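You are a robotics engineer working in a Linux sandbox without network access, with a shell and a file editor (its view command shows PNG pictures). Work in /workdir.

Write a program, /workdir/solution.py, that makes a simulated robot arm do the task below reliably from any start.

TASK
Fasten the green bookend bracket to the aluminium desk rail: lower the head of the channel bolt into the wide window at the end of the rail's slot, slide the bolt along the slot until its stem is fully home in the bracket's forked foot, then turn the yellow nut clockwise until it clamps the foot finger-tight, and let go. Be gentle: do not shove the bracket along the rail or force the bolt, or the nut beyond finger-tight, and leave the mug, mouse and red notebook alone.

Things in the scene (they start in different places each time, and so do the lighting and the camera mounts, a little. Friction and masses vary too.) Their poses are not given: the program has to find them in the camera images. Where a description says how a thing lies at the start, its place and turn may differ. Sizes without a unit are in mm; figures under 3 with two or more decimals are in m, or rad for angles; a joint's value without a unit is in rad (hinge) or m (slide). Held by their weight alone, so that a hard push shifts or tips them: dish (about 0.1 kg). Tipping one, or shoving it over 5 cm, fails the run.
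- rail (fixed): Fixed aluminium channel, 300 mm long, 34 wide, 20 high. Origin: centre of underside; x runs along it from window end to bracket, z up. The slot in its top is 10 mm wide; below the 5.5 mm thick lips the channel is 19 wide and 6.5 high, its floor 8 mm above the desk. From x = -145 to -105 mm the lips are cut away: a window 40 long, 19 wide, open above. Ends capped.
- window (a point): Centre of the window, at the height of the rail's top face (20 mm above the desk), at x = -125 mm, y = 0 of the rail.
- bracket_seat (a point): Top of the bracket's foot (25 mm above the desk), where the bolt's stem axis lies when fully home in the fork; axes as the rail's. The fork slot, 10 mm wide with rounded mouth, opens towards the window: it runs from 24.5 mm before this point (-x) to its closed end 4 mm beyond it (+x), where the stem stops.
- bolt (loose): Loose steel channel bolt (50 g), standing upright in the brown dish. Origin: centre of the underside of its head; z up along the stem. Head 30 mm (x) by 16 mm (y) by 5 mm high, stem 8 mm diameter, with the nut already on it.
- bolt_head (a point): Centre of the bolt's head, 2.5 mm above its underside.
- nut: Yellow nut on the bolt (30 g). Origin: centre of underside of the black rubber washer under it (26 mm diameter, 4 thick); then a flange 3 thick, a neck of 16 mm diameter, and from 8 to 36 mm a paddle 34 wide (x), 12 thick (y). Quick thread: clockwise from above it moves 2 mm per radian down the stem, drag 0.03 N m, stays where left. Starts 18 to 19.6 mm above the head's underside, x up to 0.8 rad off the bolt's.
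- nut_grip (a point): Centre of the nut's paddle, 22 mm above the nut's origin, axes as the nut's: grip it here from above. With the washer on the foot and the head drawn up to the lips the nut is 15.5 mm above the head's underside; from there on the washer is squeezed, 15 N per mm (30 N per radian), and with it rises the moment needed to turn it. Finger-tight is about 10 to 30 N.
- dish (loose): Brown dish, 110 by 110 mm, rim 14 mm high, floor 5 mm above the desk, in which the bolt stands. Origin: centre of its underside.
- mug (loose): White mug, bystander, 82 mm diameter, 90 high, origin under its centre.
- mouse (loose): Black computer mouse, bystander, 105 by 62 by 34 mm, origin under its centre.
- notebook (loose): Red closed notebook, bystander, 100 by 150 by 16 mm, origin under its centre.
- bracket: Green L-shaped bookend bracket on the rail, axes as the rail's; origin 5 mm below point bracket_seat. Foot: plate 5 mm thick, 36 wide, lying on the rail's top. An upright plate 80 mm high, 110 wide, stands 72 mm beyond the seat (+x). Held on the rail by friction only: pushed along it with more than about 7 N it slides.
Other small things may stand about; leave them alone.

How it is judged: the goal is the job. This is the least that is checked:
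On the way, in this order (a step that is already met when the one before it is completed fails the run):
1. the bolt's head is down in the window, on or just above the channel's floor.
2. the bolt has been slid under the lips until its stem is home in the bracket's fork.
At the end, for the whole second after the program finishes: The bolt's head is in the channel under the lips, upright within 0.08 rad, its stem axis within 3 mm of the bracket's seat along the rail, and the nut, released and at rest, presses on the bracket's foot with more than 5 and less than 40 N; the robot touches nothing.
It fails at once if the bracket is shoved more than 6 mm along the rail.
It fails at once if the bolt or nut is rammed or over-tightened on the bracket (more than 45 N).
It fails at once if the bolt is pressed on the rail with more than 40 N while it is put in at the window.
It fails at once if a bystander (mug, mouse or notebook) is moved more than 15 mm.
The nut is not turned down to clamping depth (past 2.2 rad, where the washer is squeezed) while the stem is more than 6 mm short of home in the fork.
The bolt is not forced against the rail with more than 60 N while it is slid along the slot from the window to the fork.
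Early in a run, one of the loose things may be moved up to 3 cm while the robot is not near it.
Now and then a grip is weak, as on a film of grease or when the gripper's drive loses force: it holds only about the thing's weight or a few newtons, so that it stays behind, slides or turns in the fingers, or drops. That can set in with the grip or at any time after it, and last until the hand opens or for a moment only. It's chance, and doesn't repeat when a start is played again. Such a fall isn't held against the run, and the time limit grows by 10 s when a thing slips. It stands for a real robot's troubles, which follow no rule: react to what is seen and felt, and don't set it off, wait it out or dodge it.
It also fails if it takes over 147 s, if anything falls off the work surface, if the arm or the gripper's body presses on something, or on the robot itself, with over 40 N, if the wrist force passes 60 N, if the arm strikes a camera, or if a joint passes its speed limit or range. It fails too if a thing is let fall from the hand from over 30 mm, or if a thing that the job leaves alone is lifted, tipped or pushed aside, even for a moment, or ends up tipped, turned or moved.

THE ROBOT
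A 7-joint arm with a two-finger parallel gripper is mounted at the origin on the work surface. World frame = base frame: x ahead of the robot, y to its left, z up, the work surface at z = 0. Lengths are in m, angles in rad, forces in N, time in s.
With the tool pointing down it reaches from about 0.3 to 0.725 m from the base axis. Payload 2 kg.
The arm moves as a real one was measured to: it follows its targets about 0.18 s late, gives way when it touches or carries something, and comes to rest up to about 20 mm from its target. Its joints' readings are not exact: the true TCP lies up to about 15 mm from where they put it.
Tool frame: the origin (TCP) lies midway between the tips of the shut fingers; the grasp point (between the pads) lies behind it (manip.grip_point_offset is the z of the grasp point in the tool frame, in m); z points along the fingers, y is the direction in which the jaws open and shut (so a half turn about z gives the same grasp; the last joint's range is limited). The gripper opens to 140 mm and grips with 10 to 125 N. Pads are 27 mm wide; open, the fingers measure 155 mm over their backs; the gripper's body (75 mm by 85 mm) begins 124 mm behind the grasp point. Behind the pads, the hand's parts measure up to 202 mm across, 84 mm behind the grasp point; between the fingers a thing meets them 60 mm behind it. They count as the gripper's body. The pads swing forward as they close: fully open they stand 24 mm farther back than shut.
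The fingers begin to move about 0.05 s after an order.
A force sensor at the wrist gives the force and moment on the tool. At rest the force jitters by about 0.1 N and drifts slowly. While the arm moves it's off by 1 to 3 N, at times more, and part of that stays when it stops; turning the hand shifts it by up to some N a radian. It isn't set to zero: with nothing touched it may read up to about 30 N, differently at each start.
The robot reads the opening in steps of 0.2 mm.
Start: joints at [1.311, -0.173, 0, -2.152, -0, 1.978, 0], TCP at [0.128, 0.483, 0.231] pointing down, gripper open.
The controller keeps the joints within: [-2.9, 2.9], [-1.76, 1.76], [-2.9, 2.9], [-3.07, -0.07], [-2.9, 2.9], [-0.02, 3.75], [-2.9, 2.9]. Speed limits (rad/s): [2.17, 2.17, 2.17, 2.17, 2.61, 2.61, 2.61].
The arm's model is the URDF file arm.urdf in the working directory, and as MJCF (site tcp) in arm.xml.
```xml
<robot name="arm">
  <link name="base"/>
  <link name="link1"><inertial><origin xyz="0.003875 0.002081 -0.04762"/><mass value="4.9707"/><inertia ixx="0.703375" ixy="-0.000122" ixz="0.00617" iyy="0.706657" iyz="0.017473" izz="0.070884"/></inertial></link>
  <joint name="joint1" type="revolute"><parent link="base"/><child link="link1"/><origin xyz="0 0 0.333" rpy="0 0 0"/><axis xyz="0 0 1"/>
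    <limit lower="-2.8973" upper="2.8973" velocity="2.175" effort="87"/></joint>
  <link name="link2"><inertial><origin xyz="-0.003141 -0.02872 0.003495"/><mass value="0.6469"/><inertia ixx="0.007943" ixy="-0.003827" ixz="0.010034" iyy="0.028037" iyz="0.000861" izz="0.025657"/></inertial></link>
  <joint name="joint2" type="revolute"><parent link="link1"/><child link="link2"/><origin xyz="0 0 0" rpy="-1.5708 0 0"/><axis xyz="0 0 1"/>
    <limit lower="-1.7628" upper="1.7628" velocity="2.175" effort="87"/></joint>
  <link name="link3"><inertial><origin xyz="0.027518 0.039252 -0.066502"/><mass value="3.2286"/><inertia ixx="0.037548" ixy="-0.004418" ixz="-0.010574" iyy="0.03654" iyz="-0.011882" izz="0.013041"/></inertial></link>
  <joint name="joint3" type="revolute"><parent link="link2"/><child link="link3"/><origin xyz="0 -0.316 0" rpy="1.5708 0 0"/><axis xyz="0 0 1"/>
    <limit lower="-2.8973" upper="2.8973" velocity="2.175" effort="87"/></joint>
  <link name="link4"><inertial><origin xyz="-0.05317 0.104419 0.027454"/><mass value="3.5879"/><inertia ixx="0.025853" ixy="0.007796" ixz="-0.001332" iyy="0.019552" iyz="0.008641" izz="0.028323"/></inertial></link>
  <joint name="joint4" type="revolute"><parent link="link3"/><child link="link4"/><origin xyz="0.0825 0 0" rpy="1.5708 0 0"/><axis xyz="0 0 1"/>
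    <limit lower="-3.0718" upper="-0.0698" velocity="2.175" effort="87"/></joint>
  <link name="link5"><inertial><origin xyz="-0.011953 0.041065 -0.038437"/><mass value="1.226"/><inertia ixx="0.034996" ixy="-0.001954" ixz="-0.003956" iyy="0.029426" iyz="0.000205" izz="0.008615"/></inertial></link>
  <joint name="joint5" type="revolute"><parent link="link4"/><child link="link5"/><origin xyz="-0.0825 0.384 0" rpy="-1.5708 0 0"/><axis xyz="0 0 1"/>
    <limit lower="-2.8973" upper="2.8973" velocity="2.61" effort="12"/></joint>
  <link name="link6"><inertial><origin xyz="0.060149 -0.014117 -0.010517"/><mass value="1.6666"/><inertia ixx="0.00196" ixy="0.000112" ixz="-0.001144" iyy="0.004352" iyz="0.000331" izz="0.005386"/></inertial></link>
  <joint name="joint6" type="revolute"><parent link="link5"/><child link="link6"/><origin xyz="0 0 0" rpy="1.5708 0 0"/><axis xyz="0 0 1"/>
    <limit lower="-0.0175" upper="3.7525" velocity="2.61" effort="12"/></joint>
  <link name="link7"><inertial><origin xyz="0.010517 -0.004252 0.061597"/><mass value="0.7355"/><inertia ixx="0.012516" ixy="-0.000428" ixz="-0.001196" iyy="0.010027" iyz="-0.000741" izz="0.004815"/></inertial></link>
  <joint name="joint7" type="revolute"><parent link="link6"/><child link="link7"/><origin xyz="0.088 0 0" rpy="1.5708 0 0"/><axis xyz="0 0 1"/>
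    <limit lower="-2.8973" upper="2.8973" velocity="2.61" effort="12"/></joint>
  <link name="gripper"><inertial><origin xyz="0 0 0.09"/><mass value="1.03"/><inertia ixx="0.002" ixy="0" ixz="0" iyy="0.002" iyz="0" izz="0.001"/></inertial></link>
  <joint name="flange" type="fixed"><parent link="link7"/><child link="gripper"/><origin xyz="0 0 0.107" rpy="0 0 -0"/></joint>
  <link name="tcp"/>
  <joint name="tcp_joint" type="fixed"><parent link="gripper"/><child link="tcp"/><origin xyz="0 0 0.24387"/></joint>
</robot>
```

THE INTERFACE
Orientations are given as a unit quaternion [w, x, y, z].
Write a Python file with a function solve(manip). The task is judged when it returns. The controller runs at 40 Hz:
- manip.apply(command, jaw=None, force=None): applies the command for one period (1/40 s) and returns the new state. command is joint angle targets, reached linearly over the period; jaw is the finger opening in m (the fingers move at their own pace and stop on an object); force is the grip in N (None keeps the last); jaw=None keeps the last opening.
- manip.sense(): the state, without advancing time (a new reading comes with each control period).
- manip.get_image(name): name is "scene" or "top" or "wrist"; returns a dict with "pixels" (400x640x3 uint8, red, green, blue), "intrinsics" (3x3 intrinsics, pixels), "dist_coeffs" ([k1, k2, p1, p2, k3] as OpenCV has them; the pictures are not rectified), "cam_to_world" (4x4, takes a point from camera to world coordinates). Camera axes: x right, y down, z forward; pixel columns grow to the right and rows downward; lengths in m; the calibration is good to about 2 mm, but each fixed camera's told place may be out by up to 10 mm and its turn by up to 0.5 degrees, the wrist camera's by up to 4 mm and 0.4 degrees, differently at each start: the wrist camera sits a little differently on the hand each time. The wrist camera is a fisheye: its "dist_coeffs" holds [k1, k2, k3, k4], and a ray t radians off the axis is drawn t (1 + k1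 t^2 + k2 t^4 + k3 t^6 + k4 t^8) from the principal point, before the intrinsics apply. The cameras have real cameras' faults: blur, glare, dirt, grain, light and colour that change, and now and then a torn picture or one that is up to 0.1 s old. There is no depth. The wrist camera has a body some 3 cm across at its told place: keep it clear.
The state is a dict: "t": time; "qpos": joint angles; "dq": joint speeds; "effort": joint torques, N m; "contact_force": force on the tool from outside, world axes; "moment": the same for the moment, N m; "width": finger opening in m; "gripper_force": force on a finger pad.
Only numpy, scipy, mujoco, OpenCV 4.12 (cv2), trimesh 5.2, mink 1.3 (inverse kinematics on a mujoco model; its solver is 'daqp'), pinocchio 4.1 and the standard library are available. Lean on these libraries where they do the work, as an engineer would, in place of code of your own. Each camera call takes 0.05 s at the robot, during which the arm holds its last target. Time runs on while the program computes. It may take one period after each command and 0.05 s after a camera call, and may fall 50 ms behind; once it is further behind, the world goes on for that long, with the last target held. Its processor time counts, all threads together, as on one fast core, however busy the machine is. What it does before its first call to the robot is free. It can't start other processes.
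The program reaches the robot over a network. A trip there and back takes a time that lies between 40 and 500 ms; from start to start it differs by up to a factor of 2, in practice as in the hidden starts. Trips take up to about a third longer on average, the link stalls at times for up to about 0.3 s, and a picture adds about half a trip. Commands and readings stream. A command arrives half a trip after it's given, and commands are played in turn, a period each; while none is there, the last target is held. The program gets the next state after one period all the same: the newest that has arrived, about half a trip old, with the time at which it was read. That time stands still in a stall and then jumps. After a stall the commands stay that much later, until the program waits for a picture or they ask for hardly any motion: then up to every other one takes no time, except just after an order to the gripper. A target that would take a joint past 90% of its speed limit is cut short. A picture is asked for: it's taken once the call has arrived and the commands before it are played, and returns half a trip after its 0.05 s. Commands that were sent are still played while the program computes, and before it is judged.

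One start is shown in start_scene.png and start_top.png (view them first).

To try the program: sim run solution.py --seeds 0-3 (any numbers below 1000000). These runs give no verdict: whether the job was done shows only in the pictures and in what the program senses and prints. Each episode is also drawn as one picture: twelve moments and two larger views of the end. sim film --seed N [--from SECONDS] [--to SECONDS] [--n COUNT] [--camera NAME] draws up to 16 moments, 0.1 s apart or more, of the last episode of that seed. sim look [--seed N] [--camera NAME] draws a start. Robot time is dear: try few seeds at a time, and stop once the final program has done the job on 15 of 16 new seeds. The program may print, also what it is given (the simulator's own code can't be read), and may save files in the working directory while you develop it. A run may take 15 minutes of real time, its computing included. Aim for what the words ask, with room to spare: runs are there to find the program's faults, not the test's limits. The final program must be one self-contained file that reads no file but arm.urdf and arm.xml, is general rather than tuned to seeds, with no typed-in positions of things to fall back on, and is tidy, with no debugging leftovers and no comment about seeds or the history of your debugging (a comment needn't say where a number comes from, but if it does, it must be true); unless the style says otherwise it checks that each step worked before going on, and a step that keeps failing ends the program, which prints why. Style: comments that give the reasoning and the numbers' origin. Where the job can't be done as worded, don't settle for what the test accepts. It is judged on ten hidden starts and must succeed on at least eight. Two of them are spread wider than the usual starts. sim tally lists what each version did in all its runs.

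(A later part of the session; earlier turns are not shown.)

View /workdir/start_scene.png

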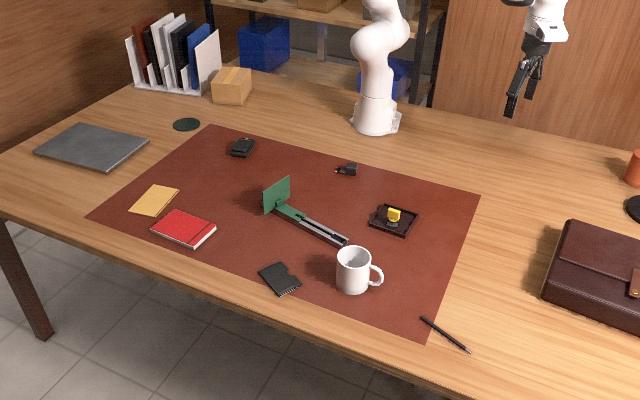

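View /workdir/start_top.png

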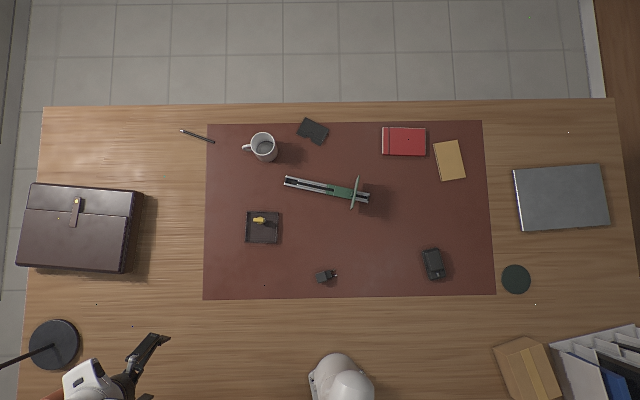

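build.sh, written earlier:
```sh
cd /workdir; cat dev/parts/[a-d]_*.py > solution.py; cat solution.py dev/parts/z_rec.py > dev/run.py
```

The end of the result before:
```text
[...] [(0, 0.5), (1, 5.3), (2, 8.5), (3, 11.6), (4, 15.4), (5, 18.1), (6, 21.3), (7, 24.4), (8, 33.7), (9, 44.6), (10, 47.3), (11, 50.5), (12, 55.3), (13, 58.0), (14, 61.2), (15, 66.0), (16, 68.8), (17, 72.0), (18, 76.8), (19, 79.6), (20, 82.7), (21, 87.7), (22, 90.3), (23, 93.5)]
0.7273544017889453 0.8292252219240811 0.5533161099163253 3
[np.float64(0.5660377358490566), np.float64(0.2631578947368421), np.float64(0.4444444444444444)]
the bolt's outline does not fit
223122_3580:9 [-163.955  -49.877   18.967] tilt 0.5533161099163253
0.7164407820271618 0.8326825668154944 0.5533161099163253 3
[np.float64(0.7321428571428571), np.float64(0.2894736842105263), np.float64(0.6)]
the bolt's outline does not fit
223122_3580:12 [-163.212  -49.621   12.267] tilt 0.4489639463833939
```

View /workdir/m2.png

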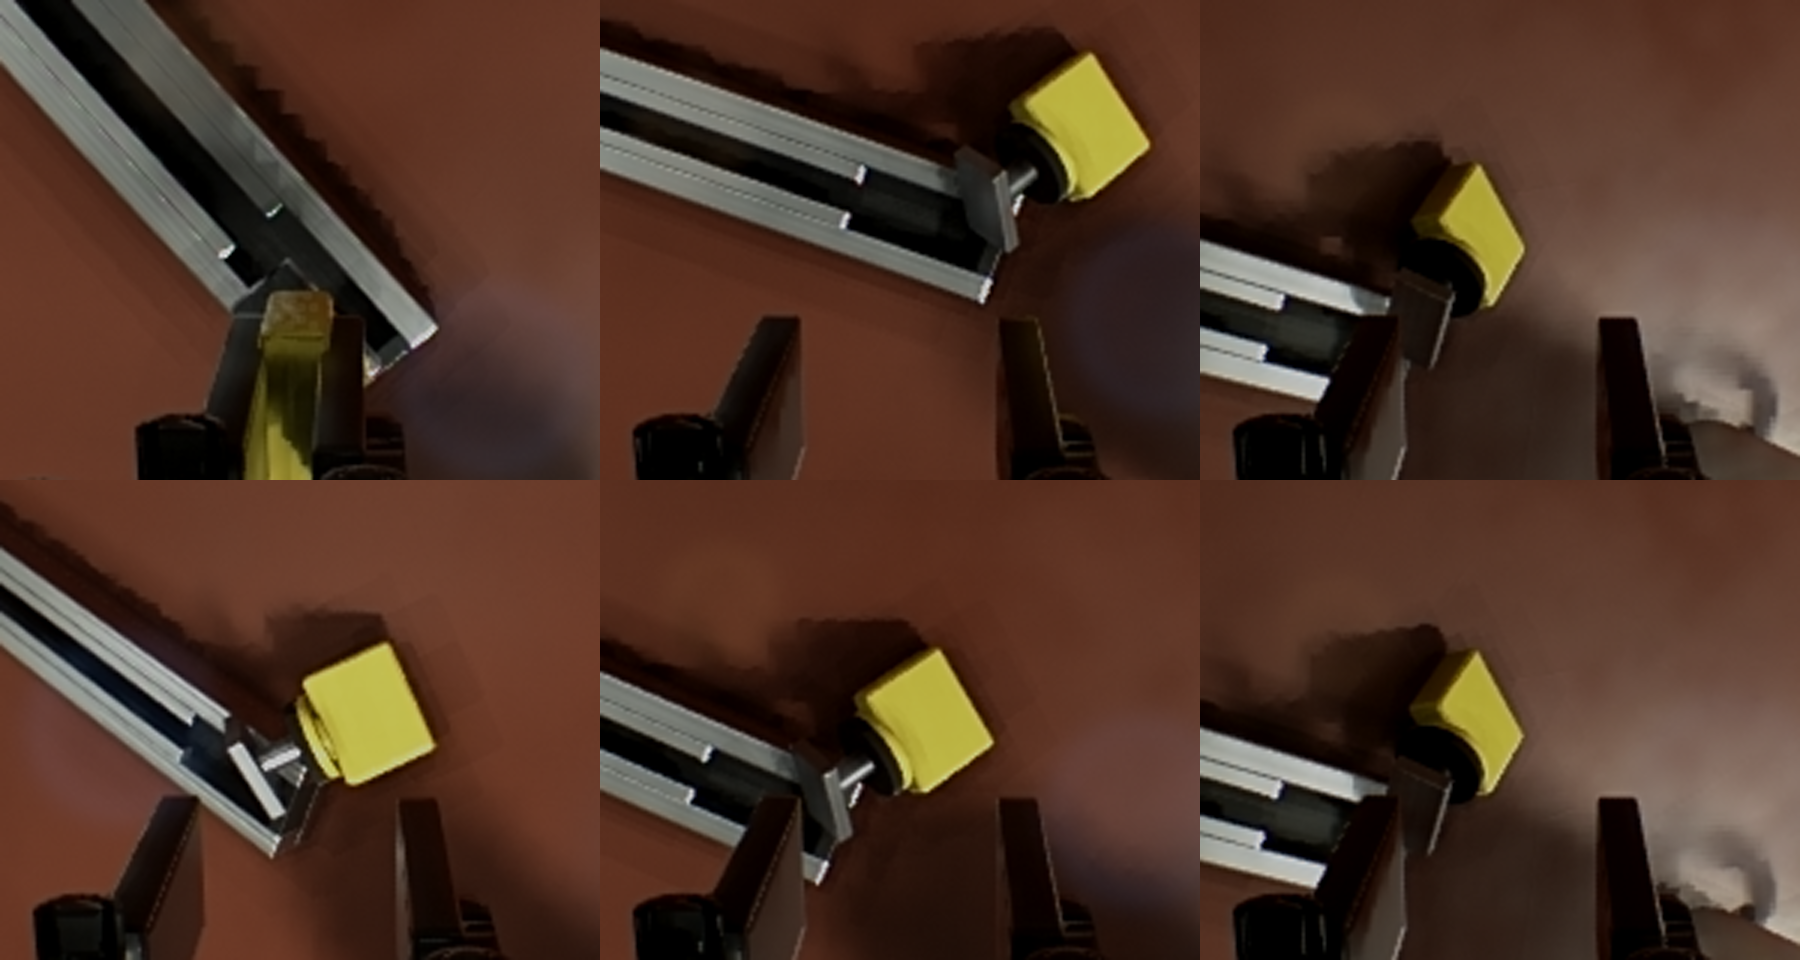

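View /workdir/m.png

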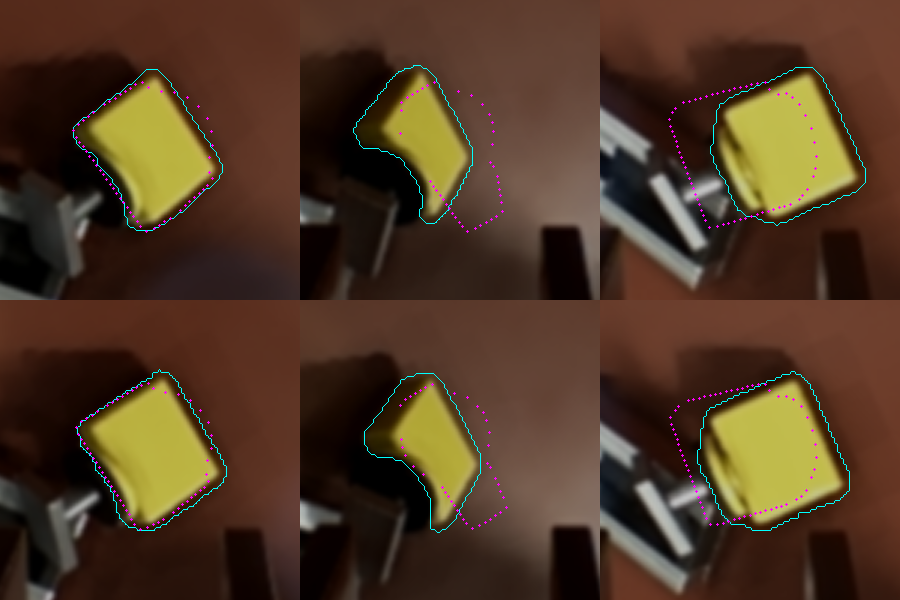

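```bash
cd /workdir && python3 - <<'EOF'
import sys;sys.path.insert(0,'/workdir/dev');from ed import F
c=F('c')
c.sub("NUT_PARTS = YELLOW_PARTS + [cylinder(13, (0, 4))]","WASHER = cylinder(13, (0, 4))\nNUT_PARTS = YELLOW_PARTS + [WASHER]")
c.sub("# Shapes, all from the task's description","# Shapes, from the task's description unless a comment says otherwise")
c.sub('''"""Convex parts, in the tool frame, that generously cover the fingers in the wrist picture."""''','''"""Convex parts, in the tool frame, sized by eye to cover the fingers in the wrist picture."""''')
c.sub("# The prongs end in half rounds as wide as they are, 13 mm.","# In the pictures the prongs end in half rounds as wide as they are, 13 mm.")
c.sub('''    def visible_edges(self, view, frames, name):
        seen = frames[name]
        hidden = view.silhouette(frames["tool"], finger_parts(view.width), margin=2)
        if name == "nut":
            edges = view.outline(seen, YELLOW_PARTS, YELLOW)
''','''    def covered(self, view, seen, margin):
        """Mask of what washer and head hide of the nut, when a fallen bolt is seen from below."""
        below = inv(seen)[2, 3] < 0
        parts = [WASHER, transform(head_in_nut(self.twist), HEAD)] if below else []
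        return view.silhouette(seen, parts, margin)

    def visible_edges(self, view, frames, name):
        seen, hidden = frames[name], view.fingers(frames["tool"])
        if name == "nut":
            edges = view.outline(seen, YELLOW_PARTS, YELLOW)
            hidden |= self.covered(view, seen, margin=2)
''')
c.sub('''    def clear(self, pixels''','''    def fingers(self, tool):
        return self.silhouette(tool, finger_parts(self.width), margin=2)

    def clear(self, pixels''')
c.s=c.s.replace('view.silhouette(frames["tool"], finger_parts(view.width), margin=2)','view.fingers(frames["tool"])')
c.sub('''            return view.silhouette(inv(camera) @ nut, YELLOW_PARTS) & free
''','''            seen = inv(camera) @ nut
            return view.silhouette(seen, YELLOW_PARTS) & free & ~self.covered(view, seen, margin=0)
''')
c.sub('''        self.hue = np.clip(100 * (yellow - 0.3 * np.abs(red - green)) / (np.minimum(red, green) + 25), 0, 30)
''','''        share = (yellow - 0.3 * np.abs(red - green)) / (np.minimum(red, green) + 25)
        self.hue = np.clip(100 * share, 0, 30)
''')
c.sub('''        offsets = steps[best + 2] + 0.25 * (before - after) / np.minimum(before - 2 * peak + after, -1e-3)
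''','''        curvature = np.minimum(before - 2 * peak + after, -1e-3)
        offsets = steps[best + 2] + 0.25 * (before - after) / curvature  # top of a parabola
''')
c.sub('''        return self.place(next(peaks(cv2.GaussianBlur((wide - wider) * self.plan[..., 2], (0, 0), 6), 1, 1)))
''','''        score = cv2.GaussianBlur((wide - wider) * self.plan[..., 2], (0, 0), 6)
        return self.place(cv2.minMaxLoc(score)[3])
''')
c.sub('''        region = view.silhouette(inv(frames["camera"]) @ shift(*near), [cylinder(reach / MM, (0, 50))])
''','''        camera = frames["camera"]
        region = view.silhouette(inv(camera) @ shift(*near), [cylinder(reach / MM, (0, 50))])
''')
c.sub('''        camera = frames["camera"]
        distance =''','''        distance =''')
c.sub('''        return [blob for blob in blobs if peak > 12 and 250 < blob.sum() * pixel_area < 1700]  # mm^2
''','''        # The nut's outline covers some 600 to 1300 mm^2, depending on the side it is seen from.
        return [blob for blob in blobs if peak > 12 and 250 < blob.sum() * pixel_area < 1700]
''')
c.sub('''            weights = np.where(edges[:, 2] > MM, 1, np.clip(2 * edges[:, 6:9] @ eye / eye[2] - 0.5, 0, 1))
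''','''            facing = np.clip(2 * edges[:, 6:9] @ eye / eye[2] - 0.5, 0, 1)
            weights = np.where(edges[:, 2] > MM, 1, facing)
''')
c.sub('''def sample(image''','''def intersect(eyes, points):
    """The point nearest to all the rays from the eyes through the points."""
    rays = np.subtract(points, eyes)
    across = [np.eye(3) - np.outer(ray, ray) / (ray @ ray) for ray in rays]
    return np.linalg.solve(sum(across), sum(A @ eye for A, eye in zip(across, eyes)))


def sample(image''')
d=F('d')
d.between("        def best_of(","        if sorted(shares)",'''        eyes = [scene.frames(view)["camera"][:3, 3] for view, _ in sights]

        def ranked(candidates):
            """(Mean overlap, pose placed where the views agree), the best first."""
            overlaps, poses = zip(*(scene.match_nut(view, blob, candidates) for view, blob in sights))
            overlaps = np.mean(overlaps, axis=0)
            for k in np.argsort(-overlaps):
                nut = poses[0][k].copy()
                nut[:3, 3] = intersect(eyes, [in_view[k][:3, 3] for in_view in poses])
                yield overlaps[k], nut

        def refined(nut):
            for step in (0.25, 0.12):
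                overlap, nut = next(ranked([nut @ pose(rotvec=rotvec) for rotvec
                                            in itertools.product((-step, 0, step), repeat=3)]))
            return overlap, nut

        def tipped(heading, tilt, roll):
            return shift(z=18 * MM) @ turn(heading) @ pose(rotvec=(0, tilt, 0)) @ turn(roll)

        upright_overlap, upright = next(ranked([tipped(a, 0, 0) for a in np.arange(16) * np.pi / 16]))
        # Lying flat, or with either end up on the rail or on the dish's rim.
        rough = ranked([tipped(*angles) for angles in itertools.product(
            np.arange(12) * np.pi / 6, (1.0, np.pi / 2, 2.1), np.arange(4) * np.pi / 4)])
        fallen_overlap, fallen = max((refined(nut) for _, nut in itertools.islice(rough, 2)),
                                     key=lambda match: match[0])
        if fallen_overlap > upright_overlap + 0.02 and tilt_of(fallen) > 0.5:
            scene.guess_nut(fallen, [0.005] * 3 + [0.1] * 3)
        else:
            scene.guess_nut(upright, [0.005] * 3 + [0.002, 0.002, 0.2])
        shares = [scene.fit(view, ("nut",), (10, 6, 4, 2)) for view in views]
''')
d.sub('''        for lean, flip in itertools.product((0.75, 0.6, 0.45, 0.3), (np.pi, 0)):
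            lean = min(lean, tilt_of(nut))
''','''        for share, flip in itertools.product((0.47, 0.38, 0.56, 0.28), (np.pi, 0)):
            lean = share * tilt_of(nut)
''')
d.sub('''            arm.place(above, 0.04, tolerance=0.6 * MM)
''','''            arm.place(above, 0.6 * MM, stop=self.grip_changed)
            self.check_grip()
''')
d.sub("arm.place(grasp, tolerance=MM)","arm.place(grasp, MM)")
d.sub('''        balls = [(0, -0.04, 0.03), (0, -0.1, 0.055), (0, -0.18, 0.05), (0, -0.28, 0.06),
                 (-0.08, -0.22, 0.025)]
        return min(self.clearance(transform(tcp, np.array([x, 0, z])), r) for x, z, r in balls)
''','''        balls = [(0, -0.04, 0.03), (0, -0.1, 0.055), (0, -0.18, 0.05), (0, -0.28, 0.06),
                 (-0.08, -0.22, 0.025)]
        centres = [(transform(tcp, np.array([x, 0, z])), radius) for x, z, radius in balls]
        # Body, wrist and camera must also pass over low things such as the mouse, 34 mm high.
        headroom = min(centre[2] - radius - 0.034 for centre, radius in centres[2:])
        return min(headroom, *(self.clearance(centre, radius) for centre, radius in centres))
''')
d.sub("self.hand_clearance(tcp) > 0.01 and","self.hand_clearance(tcp) > 0.005 and")
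b=F('b')
b.between("    def place(","    def picture",'''    def place(self, goal, tolerance, stop=lambda: False):
        """Move slowly to goal in free air, and correct up to three times."""
        for _ in range(4):
            self.move(goal, 0.04, stop)
            self.settle()
            if self.miss(goal) < tolerance or stop():
                break

''')
EOF
sh dev/build.sh; for f in dev/rec/222561_26371 dev/rec/222895_31192 dev/rec/223136_3575; do python3 -c "
import pickle;l,i,f=pickle.load(open('$f.pkl','rb'));print([x['i'] for x in f])"; done; time python3 dev/t_att.py 223122_3580:9 223122_3580:12
```

```text
[1, 2, 3, 4, 5, 6, 7, 10, 10, 10, 13, 13, 13, 14, 15, 16, 17, 18]
[1, 2, 3, 4, 5, 6, 7, 11, 11, 11, 14, 14, 14, 15, 16, 17, 18, 19]
[1, 2, 3, 4, 5, 6, 7, 10, 10, 10, 13, 13, 13, 14, 15, 16, 17, 18]
0.7243932951397188 0.8266389586462434 1.1849991651123315 3
[np.float64(0.7377049180327869), np.float64(0.5), np.float64(0.6363636363636364)]
the bolt's outline does not fit
223122_3580:9 [-143.559  -53.613   11.67 ] tilt 1.4173865241426022
0.714511951682236 0.8338555132498212 1.1098211871157868 3
[np.float64(0.8870967741935484), np.float64(0.575), np.float64(0.6923076923076923)]
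223122_3580:12 [-142.458  -53.158   15.07 ] tilt 1.4104158280853398

real	0m5.055s
user	0m5.485s
sys	0m0.217s
```

View /workdir/m.png

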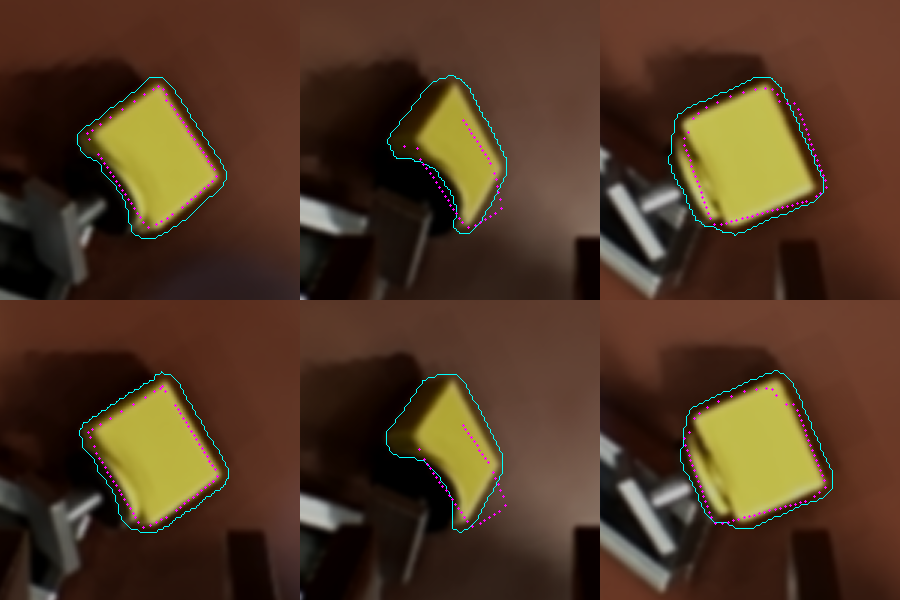

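```bash
cd /workdir && python3 - <<'EOF'
import sys;sys.path.insert(0,'/workdir/dev');from ed import F
c=F('c')
c.sub('''def match_nut(self, view, blob, candidates):
        """Slide each candidate pose of the nut under the blob: their overlaps and new poses."""''','''def match_nut(self, view, blobs, candidates):
        """Slide each candidate pose of the nut under the blobs: their overlaps and new poses."""''')
c.between("        for nut in candidates:","        return np.array(overlaps)",'''        height = transform(candidates[0], NUT_MIDDLE)[2]
        targets = [centre(blob, height) for blob in blobs]
        for nut in candidates:
            nut = shift(*targets[0] - transform(nut, NUT_MIDDLE)) @ nut
            offset = centre(mask_of(nut), height)
            options = [shift(*target - offset) @ nut for target in targets]
            scores = [overlap(mask_of(option), blob) for option, blob in zip(options, blobs)]
            overlaps.append(max(scores))
            poses.append(options[np.argmax(scores)])
''')
c.sub('''        height = transform(candidates[0]''','''        def overlap(a, b):
            return cv2.countNonZero(a & b) / cv2.countNonZero(a | b)

        height = transform(candidates[0]''')
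c.sub("for level in (0.5, 0.25, 0.9, 2):","for level in (0.5, 0.25, 2):")
c.sub("the strict ones part the nut from wood behind it.","a strict one parts the nut from wood behind it and from the glow in dark surroundings.")
c.sub('''    def find_rail(self''','''    def try_nut(self, nut, sigma, views):
        """A copy of the scene fitted to the views from a guess of the nut, and the shares."""
        scene = copy.copy(self)
        scene.x, scene.P = self.x.copy(), self.P.copy()
        scene.guess_nut(nut, sigma)
        return scene, [scene.fit(view, ("nut",), (10, 6, 4, 2)) for view in views]

    def find_rail(self''')
c.sub('''            self.x, self.P = x, inv(information)
            self.arm.offsets = x[self.JOINTS].copy()
''','''            self.x, self.P = x, inv(information)
            self.arm.offsets = x[self.JOINTS].copy()
''')
F('a').sub("import contextlib\n","import contextlib\nimport copy\n")
d=F('d')
d.between("            matches = [scene.match_nut","            nut = poses[overlaps",'''            blobs = scene.yellow_blobs(view, place, 0.13)
            if not blobs:
                if aside:
                    return None
                continue
            overlaps, poses = scene.match_nut(view, blobs, standing)
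''')
d.sub('''        sights = [(view, blob) for view in views
                  for blob in scene.yellow_blobs(view, place, 0.04)[:1]]''','''        sights = [(view, blobs) for view in views
                  if (blobs := scene.yellow_blobs(view, place, 0.04))]''')
d.between("        def ranked(","        def tipped",'''        def ranked(candidates):
            """The poses, placed where the views agree, in the order of their mean overlap."""
            overlaps, poses = zip(*(scene.match_nut(*sight, candidates) for sight in sights))
            for k in np.argsort(-np.mean(overlaps, axis=0)):
                nut = poses[0][k].copy()
                nut[:3, 3] = intersect(eyes, [in_view[k][:3, 3] for in_view in poses])
                yield nut

        def refined(nut):
            steps = itertools.product((-0.2, 0, 0.2), repeat=3)
            return next(ranked([nut @ pose(rotvec=step) for step in steps]))

''')
d.between("        upright_overlap, upright =","    def measure_twist",'''        def merit(guess):
            return np.mean(scene.try_nut(*guess, views)[1])

        upright = next(ranked([tipped(a, 0, 0) for a in np.arange(16) * np.pi / 16]))
        best = upright, [0.005] * 3 + [0.002, 0.002, 0.2]
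        if merit(best) < 0.85:
            # Lying flat, or with either end up on the rail or on the dish's rim. The paddle is
            # nearly square, so the edges have to decide between the best few.
            rough = ranked([tipped(*angles) for angles in itertools.product(
                np.arange(12) * np.pi / 6, (1.0, np.pi / 2, 2.1), np.arange(4) * np.pi / 4)])
            fallen = [(refined(nut), [0.005] * 3 + [0.15] * 3) for nut in itertools.islice(rough, 4)]
            best = max([best] + fallen, key=merit)
        scene.guess_nut(*best)
        shares = [scene.fit(view, ("nut",), (10, 6, 4, 2)) for view in views]
        if sorted(shares)[1] < Scene.GOOD_SHARE:
            raise Setback("the bolt's outline does not fit")

''')
d.sub("return np.mean(scene.try_nut(*guess, views)[1])","return scene.try_nut(*guess, views)")
c.between("    def try_nut","    def find_rail",'''    def try_nut(self, nut, sigma, views):
        """The mean share of edges that a guess of the nut would come to fit. Changes nothing."""
        trial = copy.copy(self)
        trial.arm, trial.x, trial.P = copy.copy(self.arm), self.x.copy(), self.P.copy()
        trial.guess_nut(nut, sigma)
        return np.mean([trial.fit(view, ("nut",), (10, 6, 4, 2)) for view in views])

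''')
EOF
sh dev/build.sh; python3 - <<'EOF'
s=open('/workdir/dev/t_att.py').read()
s=s.replace(".replace('        shares = [scene.fit','        print(upright_overlap,fallen_overlap,tilt_of(fallen),len(sights))\\n        shares = [scene.fit')",".replace('            return scene.try_nut(*guess, views)','            m=scene.try_nut(*guess, views);print(\"  merit %.2f tilt %.2f\"%(m,tilt_of(guess[0])));return m')")
s=s.replace("m=[sc.match_nut(V[0],b,[shift(z=IN_DISH)@turn(y) for y in np.arange(16)*np.pi/16]) for b in sc.yellow_blobs(V[0],a.tcp[:2,3],.13)];o,p=max(m,key=lambda x:x[0].max())","o,p=sc.match_nut(V[0],sc.yellow_blobs(V[0],a.tcp[:2,3],.13),[shift(z=IN_DISH)@turn(y) for y in np.arange(16)*np.pi/16])")
s=s.replace("np.vstack(rows)","np.vstack([np.hstack(rows[i:i+2]) for i in range(0,len(rows),2)])")
open('/workdir/dev/t_att.py','w').write(s)
EOF
time python3 dev/t_att.py 223122_3580:9 223122_3580:12 222561_26371:8 222561_26371:11 222895_31192:9 222895_31192:12 223136_3575:8 223136_3575:11
```

View /workdir/m.png

```text
  merit 0.46 tilt 0.00
  merit 0.46 tilt 0.00
  merit 0.88 tilt 1.89
  merit 0.88 tilt 1.77
  merit 0.61 tilt 1.43
  merit 0.65 tilt 1.15
[np.float64(0.8727272727272727), np.float64(0.8235294117647058), np.float64(0.9583333333333334)]
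223122_3580:9 [-147.112  -25.257   24.833] tilt 2.1116146415162946
  merit 0.45 tilt 0.00
  merit 0.45 tilt 0.00
  merit 0.93 tilt 1.89
  merit 0.93 tilt 1.79
  merit 0.66 tilt 1.43
  merit 0.65 tilt 1.13
[np.float64(0.9482758620689655), np.float64(0.88), np.float64(0.9714285714285714)]
223122_3580:12 [-146.51   -25.697   24.961] tilt 2.1077185546818717
  merit 0.46 tilt 0.00
  merit 0.46 tilt 0.00
  merit 0.94 tilt 1.29
  merit 0.95 tilt 1.28
  merit 0.94 tilt 1.35
  merit 0.54 tilt 1.37
[np.float64(0.9384615384615385), np.float64(0.9104477611940298), np.float64(1.0)]
222561_26371:8 [-178.745  -30.996   10.476] tilt 1.2912769279108443
  merit 0.86 tilt 0.00
[np.float64(0.9512195121951219), np.float64(0.6896551724137931), np.float64(0.9272727272727272)]
222561_26371:11 [-328.315  -12.925   24.067] tilt 0.00042573366685171466
  merit 0.32 tilt 0.00
  merit 0.32 tilt 0.00
  merit 0.51 tilt 1.37
  merit 0.56 tilt 1.19
  merit 0.56 tilt 1.19
  merit 0.95 tilt 1.21
[np.float64(0.921875), np.float64(0.9166666666666666), np.float64(1.0)]
222895_31192:9 [-316.659  -99.52    12.874] tilt 1.5159756625434522
  merit 0.90 tilt 0.00
[np.float64(0.8780487804878049), np.float64(0.8305084745762712), np.float64(0.9782608695652174)]
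222895_31192:12 [-423.995 -122.315   23.688] tilt 0.00043514260811597626
  merit 0.47 tilt 0.00
  merit 0.47 tilt 0.00
  merit 0.88 tilt 1.37
  merit 0.77 tilt 1.19
  merit 0.95 tilt 1.19
  merit 0.90 tilt 1.19
[np.float64(0.9705882352941176), np.float64(0.9090909090909091), np.float64(0.9833333333333333)]
223136_3575:8 [-140.77   -59.671   11.92 ] tilt 1.3099781104729498
  merit 0.99 tilt 0.00
[np.float64(0.975609756097561), np.float64(1.0), np.float64(1.0)]
223136_3575:11 [-244.451 -211.237   24.   ] tilt 0.0008589027946167812

real	0m23.964s
user	0m24.274s
sys	0m0.480s
```

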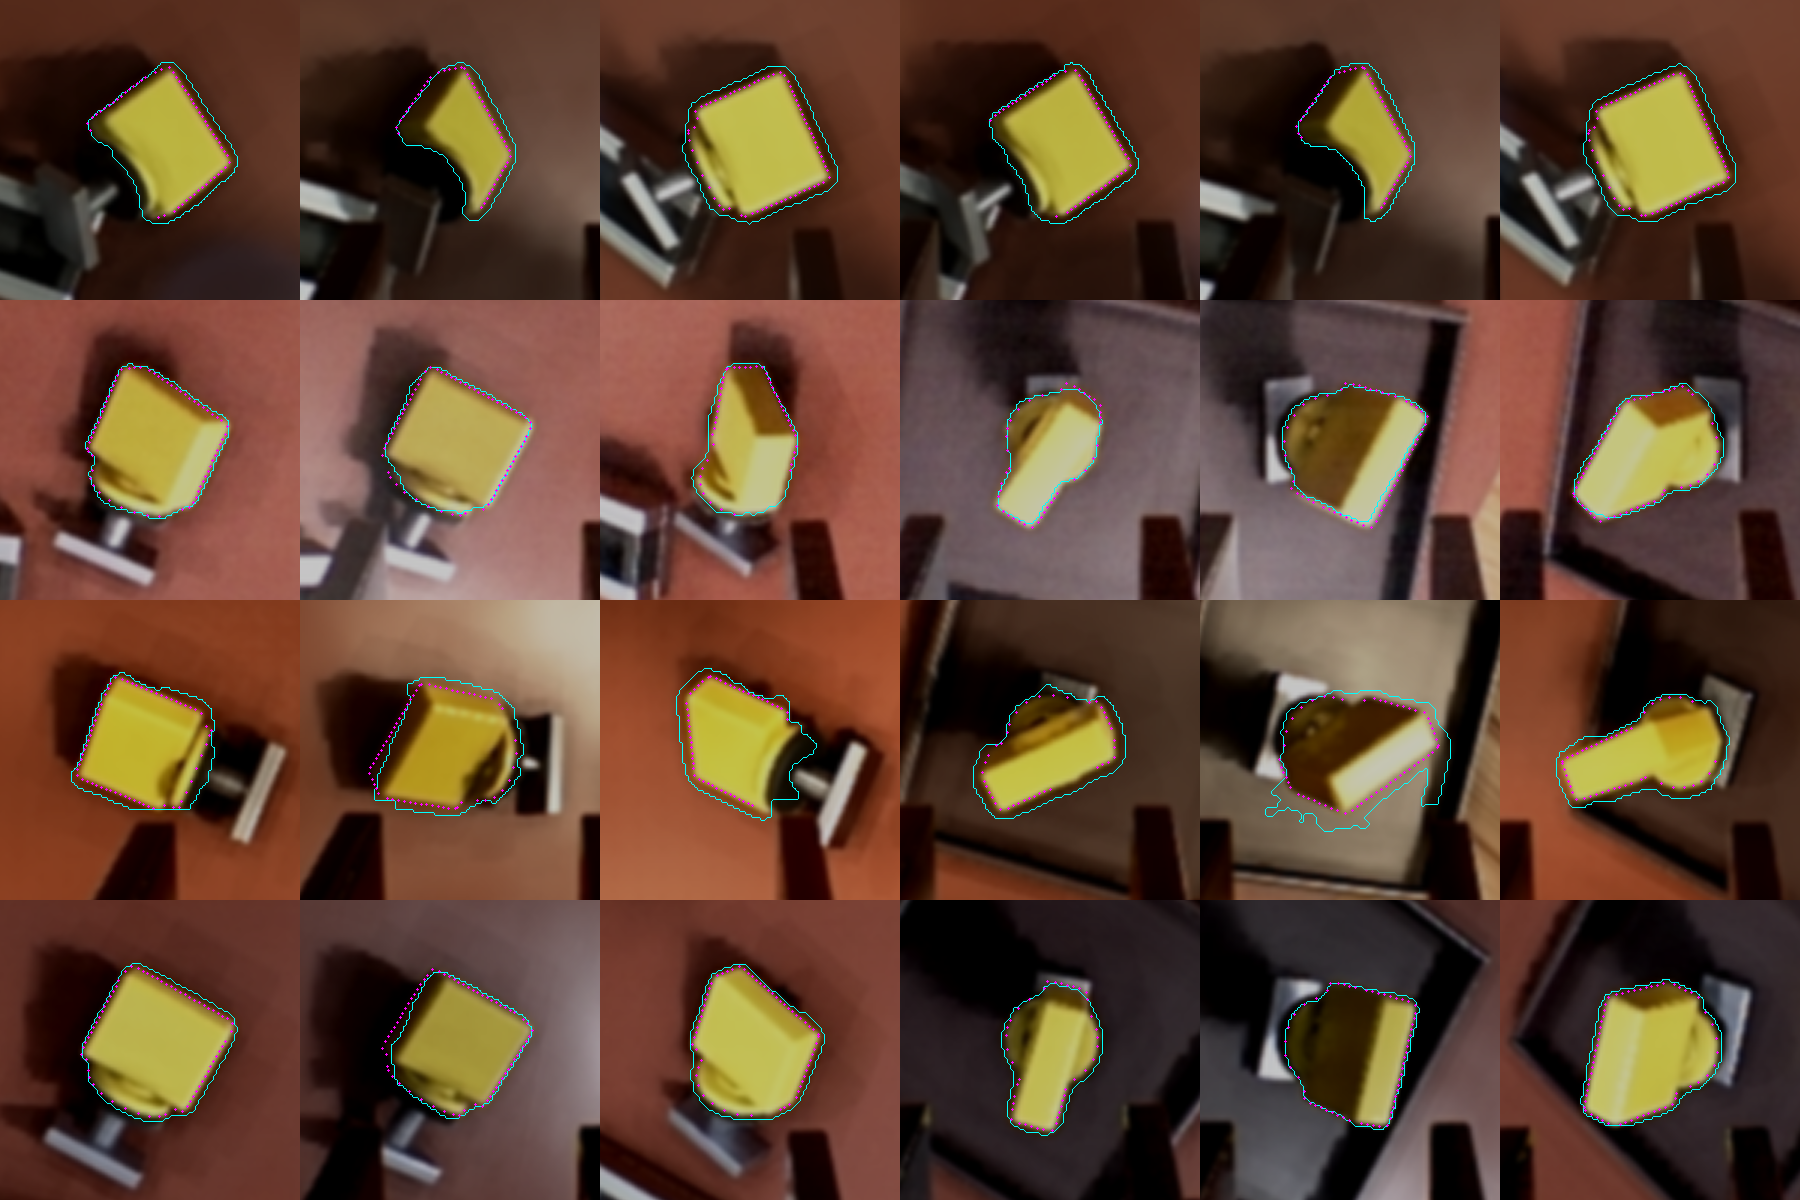

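```bash
cd /workdir && wc -l solution.py dev/parts/* && sed -n 1,420p solution.py
```

```bash
cd /workdir && sed -n 420,860p solution.py
```

```bash
cd /workdir && sed -n '860,$p' solution.py
```

```text
  1481 solution.py
    81 dev/parts/a_head.py
   236 dev/parts/b_arm.py
   552 dev/parts/c_vision.py
   612 dev/parts/d_job.py
    24 dev/parts/y_fault.py
    22 dev/parts/z_rec.py
  3008 total
"""Fasten the bookend bracket to the desk rail with the channel bolt.

Three layers:
  Arm    drives the soft, sticky arm along straight lines by feeding its friction forward.
  Scene  fits the known shapes to the wrist pictures. One filter holds the poses of rail, bracket
         and bolt together with the errors of the joint readings and of the camera mount.
  Job    the steps of the task, each of them checked, and what to do when the grip slips.

Lengths are in m (MM converts the task's figures), poses are 4x4 matrices.
"""
import contextlib
import copy
import itertools

import cv2
import mink
import mujoco
import numpy as np
from scipy.interpolate import CubicSpline
from scipy.ndimage import gaussian_filter1d
from scipy.spatial.transform import Rotation

MM = 1e-3
DT = 1 / 40


class Failure(Exception):
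    """A step that cannot be done; ends the program."""


class OutOfReach(Failure):
    """Raised before the arm has moved, so another pose may be tried."""


class Setback(Exception):
    """A step that went wrong in a way that a new look and a new grip can mend."""


def pose(position=(0, 0, 0), rotvec=(0, 0, 0)):
    T = np.eye(4)
    T[:3, :3] = cv2.Rodrigues(np.array(rotvec, float))[0]
    T[:3, 3] = position
    return T


def shift(x=0.0, y=0.0, z=0.0):
    return pose((x, y, z))


def turn(yaw):
    return pose(rotvec=(0, 0, yaw))


def transform(T, points):
    return points @ T[:3, :3].T + T[:3, 3]


def yaw_of(T):
    return np.arctan2(T[1, 0], T[0, 0])


def bearing_of(T):
    return np.arctan2(T[1, 3], T[0, 3])


def tilt_of(T):
    return np.arccos(np.clip(T[2, 2], -1, 1))


def wrap(angle, period=2 * np.pi):
    return (angle + period / 2) % period - period / 2


def difference(A, B):
    """Translation and rotation vector, in the parent's axes, that take pose A to pose B."""
    return B[:3, 3] - A[:3, 3], Rotation.from_matrix(B[:3, :3] @ A[:3, :3].T).as_rotvec()


inv = np.linalg.inv
DOWN = pose(rotvec=(np.pi, 0, 0))  # turns an upright frame into a tool pointing down on it


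# ------------------------------------------------------------------------------------------------
# Motion
# ------------------------------------------------------------------------------------------------

class Arm:
    """Straight-line motion of the TCP, good to a few tenths of a mm after a correction or two.

    The joint torques show the arm to be a spring and damper per joint plus a Cartesian one at the
    flange. It yields some 3 mm per N, so that dry friction of about 1 N m leaves it up to a
    centimetre off its target, and the link is too slow to close a tight loop. Each target is
    therefore set off by the deflection that yields the torque needed. Friction, and the bias left
    by unmodelled weight, are learnt from the measured torques while the arm moves in free air.
    """

    # The customary gains for such a controller; the measured torques bear them out.
    JOINT_STIFFNESS = np.diag([40.0, 30, 50, 25, 35, 25, 10])
    FLANGE_STIFFNESS = np.diag([400.0, 400, 400, 15, 15, 15])
    JOINT_DAMPING = np.diag([4.0, 6, 5, 5, 3, 2, 1])
    FLANGE_DAMPING = np.diag([37.0, 37, 37, 2, 2, 2])
    # First guesses in N m, rounded from measured torques.
    FIRST_BIAS = [-0.4, -1.9, -0.3, 1.0, 0.0, 0.05, 0.0]
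    FIRST_FRICTION = [0.75, 1.2, 0.75, 1.0, 0.8, 0.55, 0.5]
    JOINT_SPEED = np.array([1.0, 1.0, 1.0, 1.0, 1.3, 1.3, 1.6])  # about 60 % of the limits at most
    DEADBAND = 2e-4  # rad; a joint asked to move less (0.1 mm at the TCP) is left stuck

    def __init__(self):
        self.model = mujoco.MjModel.from_xml_path("arm.xml")
        self.model.opt.disableflags |= mujoco.mjtDisableBit.mjDSBL_LIMIT  # no limit torques
        self.data = mujoco.MjData(self.model)
        self.flange = self.model.body("gripper").id
        self.configuration = mink.Configuration(self.model)
        self.tcp_task = mink.FrameTask("tcp", "site", position_cost=1.0, orientation_cost=0.3)
        # Joint 3 is the spare one: it stays where it is, and so adds no friction to a move.
        self.posture_task = mink.PostureTask(self.model, cost=[0, 0, 1.0, 0, 0, 0, 0])
        # Keep off the singular poses: the stretched elbow, and the straight wrist at pi.
        self.model.jnt_range[3], self.model.jnt_range[5] = (-3.05, -0.55), (0.4, 3.1)
        self.limits = [mink.ConfigurationLimit(self.model, min_distance_from_limits=0.08)]
        self.offsets = np.zeros(7)  # true minus read joint angles, kept up to date by Scene
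        self.drag = np.column_stack([self.FIRST_BIAS, self.FIRST_FRICTION])
        self.drag_covariance = np.tile(np.diag([0.5, 0.25]) ** 2, (7, 1, 1))
        self.slack = np.zeros(7)  # modelled spring torque less the measured one
        self.heading = np.zeros(7)  # -1, 0, 1: the way each joint is being driven
        self.eased_heading = np.zeros(7)
        self.push = np.zeros(3)  # force to exert with the TCP
        self.free = True  # nothing is touched, so friction may be learnt
        self.jaw = self.grip_force = None
        self.trip = 0.4  # round trip of the link, measured with every picture

    def connect(self, manip):
        self.manip = manip
        self.states = [manip.sense()]
        self.reference = self.anchor = self.command = self.q

    @property
    def state(self):
        return self.states[-1]

    @property
    def q(self):
        return np.array(self.state["qpos"])

    @property
    def tcp(self):
        return self.forward(self.q + self.offsets)

    def mean(self, key, count=4):
        return np.mean([state[key] for state in self.states[-count:]], axis=0)

    def forward(self, q):
        self.data.qpos[:] = q
        mujoco.mj_kinematics(self.model, self.data)
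        T = np.eye(4)
        T[:3, :3] = self.data.site_xmat[0].reshape(3, 3)
        T[:3, 3] = self.data.site_xpos[0]
        return T

    def inverse(self, goal, q):
        """Joint readings near q which put the true TCP at goal."""
        self.configuration.update(q + self.offsets)
        self.posture_task.set_target(q + self.offsets)
        self.tcp_task.set_target(mink.SE3.from_matrix(goal))
        for _ in range(20):
            step = mink.solve_ik(self.configuration, [self.tcp_task, self.posture_task], 1.0,
                                 "daqp", damping=1e-5, limits=self.limits)
            self.configuration.integrate_inplace(step, 1.0)
            if np.abs(step).max() < 1e-3:
                break
        if np.linalg.norm(self.tcp_task.compute_error(self.configuration)) > 0.02:
            raise OutOfReach(f"the pose at {np.round(goal[:3, 3], 3)} is out of reach")
        return self.configuration.q - self.offsets

    def dynamics(self, q, velocity, acceleration):
        """Stiffness and damping matrices; torque of weight; torque of inertia and of the push."""
        self.data.qpos[:], self.data.qvel[:] = q, 0
        mujoco.mj_forward(self.model, self.data)
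        weight = self.data.qfrc_bias.copy()
        self.data.qvel[:], self.data.qacc[:] = velocity, acceleration
        mujoco.mj_inverse(self.model, self.data)
        J, J_tcp = np.zeros((6, 7)), np.zeros((3, 7))
        mujoco.mj_jacBody(self.model, self.data, J[:3], J[3:], self.flange)
        mujoco.mj_jacSite(self.model, self.data, J_tcp, None, 0)
        return (self.JOINT_STIFFNESS + J.T @ self.FLANGE_STIFFNESS @ J,
                self.JOINT_DAMPING + J.T @ self.FLANGE_DAMPING @ J,
                weight, self.data.qfrc_inverse - weight + J_tcp.T @ self.push)

    def tick(self, q=None, velocity=np.zeros(7), acceleration=np.zeros(7)):
        """One control period along the reference q, or holding the reference."""
        if q is not None:
            self.reference = q
            ahead = q + 0.05 * velocity  # the eased heading takes about that long to swing over
            travel = ahead - self.anchor
            moved = np.abs(travel) > self.DEADBAND
            self.heading[moved] = np.sign(travel[moved])
            self.anchor = np.where(moved, ahead - self.heading * self.DEADBAND, self.anchor)
        self.eased_heading += 0.5 * (self.heading - self.eased_heading)
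        K, D, _, load = self.dynamics(self.reference, velocity, acceleration)
        bias, friction = self.drag.T
        torque = bias + self.eased_heading * friction + self.slack + D @ velocity + load
        self.command = self.reference + np.linalg.solve(K, torque)
        state = self.manip.apply(self.command, jaw=self.jaw, force=self.grip_force)
        if state["t"] > self.state["t"]:
            self.states.append(state)
            if self.free and len(self.states) > 2:
                self.learn_drag(*self.states[-3:])

    def learn_drag(self, before, now, after):
        """Kalman filter per joint: while it turns, its spare torque is bias +- friction."""
        span = after["t"] - before["t"]
        if span > 0.1:
            return
        acceleration = (after["dq"] - before["dq"]) / span
        _, _, weight, load = self.dynamics(now["qpos"], now["dq"], acceleration)
        spare = now["effort"] - weight - load
        speeds = np.array([before["dq"], now["dq"], after["dq"]])
        # The bias changes with the arm's reach, by some tenths of a N m per rad.
        self.drag_covariance[:, 0, 0] += 0.1 * np.abs(now["dq"][:6]).max() * DT + 1e-6
        # Torque noise is 0.06 N m; fast or jerky motion adds errors of the model.
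        noise = 0.08 + 0.5 * np.abs(now["dq"]) + 0.3 * np.abs(load)
        for j in np.flatnonzero((speeds.min(0) > 0.002) | (speeds.max(0) < -0.002)):
            row, P = np.array([1, np.sign(now["dq"][j])]), self.drag_covariance[j]
            gain = P @ row / (row @ P @ row + noise[j] ** 2)
            self.drag[j] += gain * (spare[j] - row @ self.drag[j])
            P -= np.outer(gain, row @ P)

    def hold(self, seconds):
        for _ in range(round(seconds / DT)):
            self.tick()

    def solve_path(self, poses):
        knots = [self.reference]
        for goal in poses:
            knots.append(self.inverse(goal, knots[-1]))
        return knots

    def follow(self, poses, seconds, stop=None):
        """Pass through the poses, easing in and out. True if stop() ended the move early."""
        knots = self.solve_path(poses)
        path = CubicSpline(np.linspace(0, 1, len(knots)), knots)
        steepest = np.abs(np.diff(knots, axis=0)).max(0) * len(poses)
        seconds = max(seconds, (steepest / self.JOINT_SPEED).max())
        ease = np.hanning(round(np.clip(1.5 * np.sqrt(steepest.max()), 0.3, 0.9) / DT) + 2)
        progress = np.cumsum(np.convolve(np.ones(max(1, round(seconds / DT))), ease))
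        qs = path(progress / progress[-1])
        velocities = np.gradient(qs, DT, axis=0)
        for step in zip(qs, velocities, np.gradient(velocities, DT, axis=0)):
            self.tick(*step)
            if stop and stop():
                return True
        return False

    def line(self, goal):
        """Poses on a straight line to goal; the hand turns the way that keeps joint 7 in range."""
        start = self.forward(self.reference + self.offsets)
        spin = wrap(yaw_of(goal) - yaw_of(start))
        wrist = self.reference[6] + bearing_of(goal) - bearing_of(start) - spin
        spin += wrist - wrap(wrist)
        travel = goal[:3, 3] - start[:3, 3]
        lean = difference(start, turn(-spin) @ goal)[1]
        distance = np.linalg.norm(travel)
        count = int(max(distance / 0.04, np.linalg.norm(lean) / 0.15, abs(spin) / 0.4)) + 2
        poses = []
        for u in np.arange(1, count + 1) / count:
            poses.append(turn(u * spin) @ pose(rotvec=u * lean) @ start)
            poses[-1][:3, 3] = start[:3, 3] + u * travel
        return poses

    def move(self, goal, speed=0.3, stop=None):
        distance = np.linalg.norm(goal[:3, 3] - self.forward(self.reference + self.offsets)[:3, 3])
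        return self.follow(self.line(goal), distance / speed, stop)

    def settle(self):
        """Wait until the last command has been played and the readings show the arm at rest."""
        start = self.state["t"]
        while self.state["t"] < start + 2.5:
            self.tick()
            if self.state["t"] > start + self.trip + 0.35 and np.abs(self.mean("dq")).max() < 0.002:
                break
        self.rest(4)

    def rest(self, readings):
        """Take the arm's place as the new reference and let friction hold it there."""
        K, _, weight, _ = self.dynamics(self.q, 0, 0)
        if np.abs(self.mean("dq", readings)).max() < 0.005:
            slack = K @ (self.command - self.q) - (self.mean("effort", readings) - weight)
            self.slack += readings / (readings + 4) * np.clip(slack - self.slack, -0.3, 0.3)
        self.heading[:] = 0
        self.reference = self.anchor = self.q

    def miss(self, goal):
        """How far the TCP is from goal. Height counts half, a rotation by its effect 50 mm away."""
        offset, rotation = difference(self.tcp, goal)
        return max(np.linalg.norm(offset * [1, 1, 0.5]), 50 * MM * np.linalg.norm(rotation))

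    def place(self, goal, tolerance, stop=lambda: False):
        """Move slowly to goal in free air, and correct up to three times."""
        for _ in range(4):
            self.move(goal, 0.04, stop)
            self.settle()
            if self.miss(goal) < tolerance or stop():
                break

    def picture(self, name):
        """A picture with the arm at rest. The wait for it doubles as the wait of settle()."""
        moving = self.heading.any()
        if moving:
            self.hold(0.45)
        start = self.state["t"]
        image = self.manip.get_image(name)
        self.states.append(self.manip.sense())
        # A picture takes one and a half trips and 0.05 s.
        self.trip += 0.4 * (np.clip((self.state["t"] - start - 0.05) / 1.5, 0.04, 0.7) - self.trip)
        if moving:
            self.rest(1)
        return image


# ------------------------------------------------------------------------------------------------
# Shapes, from the task's description unless a comment says otherwise
# ------------------------------------------------------------------------------------------------

RAIL_TOP, FOOT_TOP, CHANNEL_FLOOR = 20 * MM, 25 * MM, 8 * MM
WINDOW_X = -125 * MM
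FORK_LENGTH = 24.5 * MM
PITCH = 2 * MM  # per rad
NUT_START_HEIGHT = 19.6 * MM  # above the head's underside, when nut and head are in line


def box(xs, ys, zs):
    return np.array(list(itertools.product(xs, ys, zs))) * MM


def cylinder(radius, zs):
    angles = np.arange(20) * np.pi / 10
    return np.array([(radius * np.cos(a), radius * np.sin(a), z) for a in angles for z in zs]) * MM


# The paddle's edges look rounded; a bevel of 1 mm fits the pictures best.
PADDLE = np.vstack([box((-17, 17), (-5, 5), (9, 35)), box((-16, 16), (-6, 6), (9, 35)),
                    box((-16, 16), (-5, 5), (8, 36))])
YELLOW_PARTS = [PADDLE, cylinder(13, (4, 7)), cylinder(8, (7, 8))]
WASHER = cylinder(13, (0, 4))
NUT_PARTS = YELLOW_PARTS + [WASHER]
NUT_MIDDLE = np.array([0, 0, 18 * MM])
HEAD = box((-15, 15), (-8, 8), (0, 5))


def head_in_nut(twist):
    """Pose of the bolt when the nut has been turned clockwise by twist from in line with it."""
    return shift(z=PITCH * max(twist, 0) - NUT_START_HEIGHT) @ turn(twist)


def finger_parts(width):
    """Convex parts, in the tool frame, sized by eye to cover the fingers in the wrist picture."""
    y = width / 2 / MM
    pad = box((-14, 14), (y, y + 8.5), (-70, 0.5))
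    knuckle = box((-14, 14), (y + 2, y + 22), (-80, -48))
    links = np.vstack([box((-15, 15), (y + 4, y + 38), (-66,)), box((-19, 19), (12, 62), (-140,))])
    return [part * [1, side, 1] for part in (pad, knuckle, links) for side in (-1, 1)]


# An edge sample is a row: point, direction along the edge, direction out of the part, and the
# channel of View.channels in which the part is higher than what lies beyond the edge.
BRIGHT, GREEN, NOT_RED, YELLOW = range(4)


def flat_edges(corners, z, colour, step):
    """Samples of a level outline (mm, the part lying to its left) and of its mirror image in y."""
    rows = []
    for a, b in itertools.pairwise(np.array(corners, float)):
        length = np.linalg.norm(b - a)
        dx, dy = (b - a) / length
        count = max(1, int(length / step))
        for u in (np.arange(count) + 0.75) / (count + 0.5):
            x, y = (a + u * (b - a)) * MM
            rows += [[x, side * y, z, dx, side * dy, 0, dy, -side * dx, 0, colour]
                     for side in (1, -1)]
    return np.array(rows)


def rail_edges(seat):
    end = min(seat - FORK_LENGTH, 0) / MM - 6
    return np.vstack([flat_edges([(-150, -17), (end, -17)], RAIL_TOP, BRIGHT, 5),
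                      flat_edges([(end, -5), (-105, -5)], RAIL_TOP, BRIGHT, 5),
                      flat_edges([(-105, -5), (-105, -9.5)], RAIL_TOP, BRIGHT, 1.1),
                      flat_edges([(-105, -9.5), (-145, -9.5)], RAIL_TOP, BRIGHT, 3),
                      flat_edges([(-150, -9.5), (-150, -17)], RAIL_TOP, BRIGHT, 1.5)])


# In the pictures the prongs end in half rounds as wide as they are, 13 mm.
PRONG_TIP = [(-18 - 6.5 * np.cos(a), -11.5 - 6.5 * np.sin(a)) for a in np.linspace(-0.8, 0.8, 7)]
BRACKET_EDGES = np.vstack([flat_edges([(4, 0), (4, -4.5)], FOOT_TOP, BRIGHT, 1.1),
                           flat_edges([(4, -5), (-18, -5)], FOOT_TOP, BRIGHT, 4),
                           flat_edges(PRONG_TIP, FOOT_TOP, NOT_RED, 5),
                           flat_edges([(-18, -18), (40, -18)], FOOT_TOP, GREEN, 6)])


# ------------------------------------------------------------------------------------------------
# Vision
# ------------------------------------------------------------------------------------------------

def yellowness(rgb):
    """High on the nut; near or below zero on wood, mat, bracket and anything grey."""
    red, green, blue = np.moveaxis(rgb, -1, 0)
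    return np.minimum(red, green) - blue - np.abs(red - green)


def greenness(rgb):
    red, green, blue = np.moveaxis(rgb, -1, 0)
    return green - np.maximum(red, (red + blue) / 2)


def intersect(eyes, points):
    """The point nearest to all the rays from the eyes through the points."""
    rays = np.subtract(points, eyes)
    across = [np.eye(3) - np.outer(ray, ray) / (ray @ ray) for ray in rays]
    return np.linalg.solve(sum(across), sum(A @ eye for A, eye in zip(across, eyes)))
```

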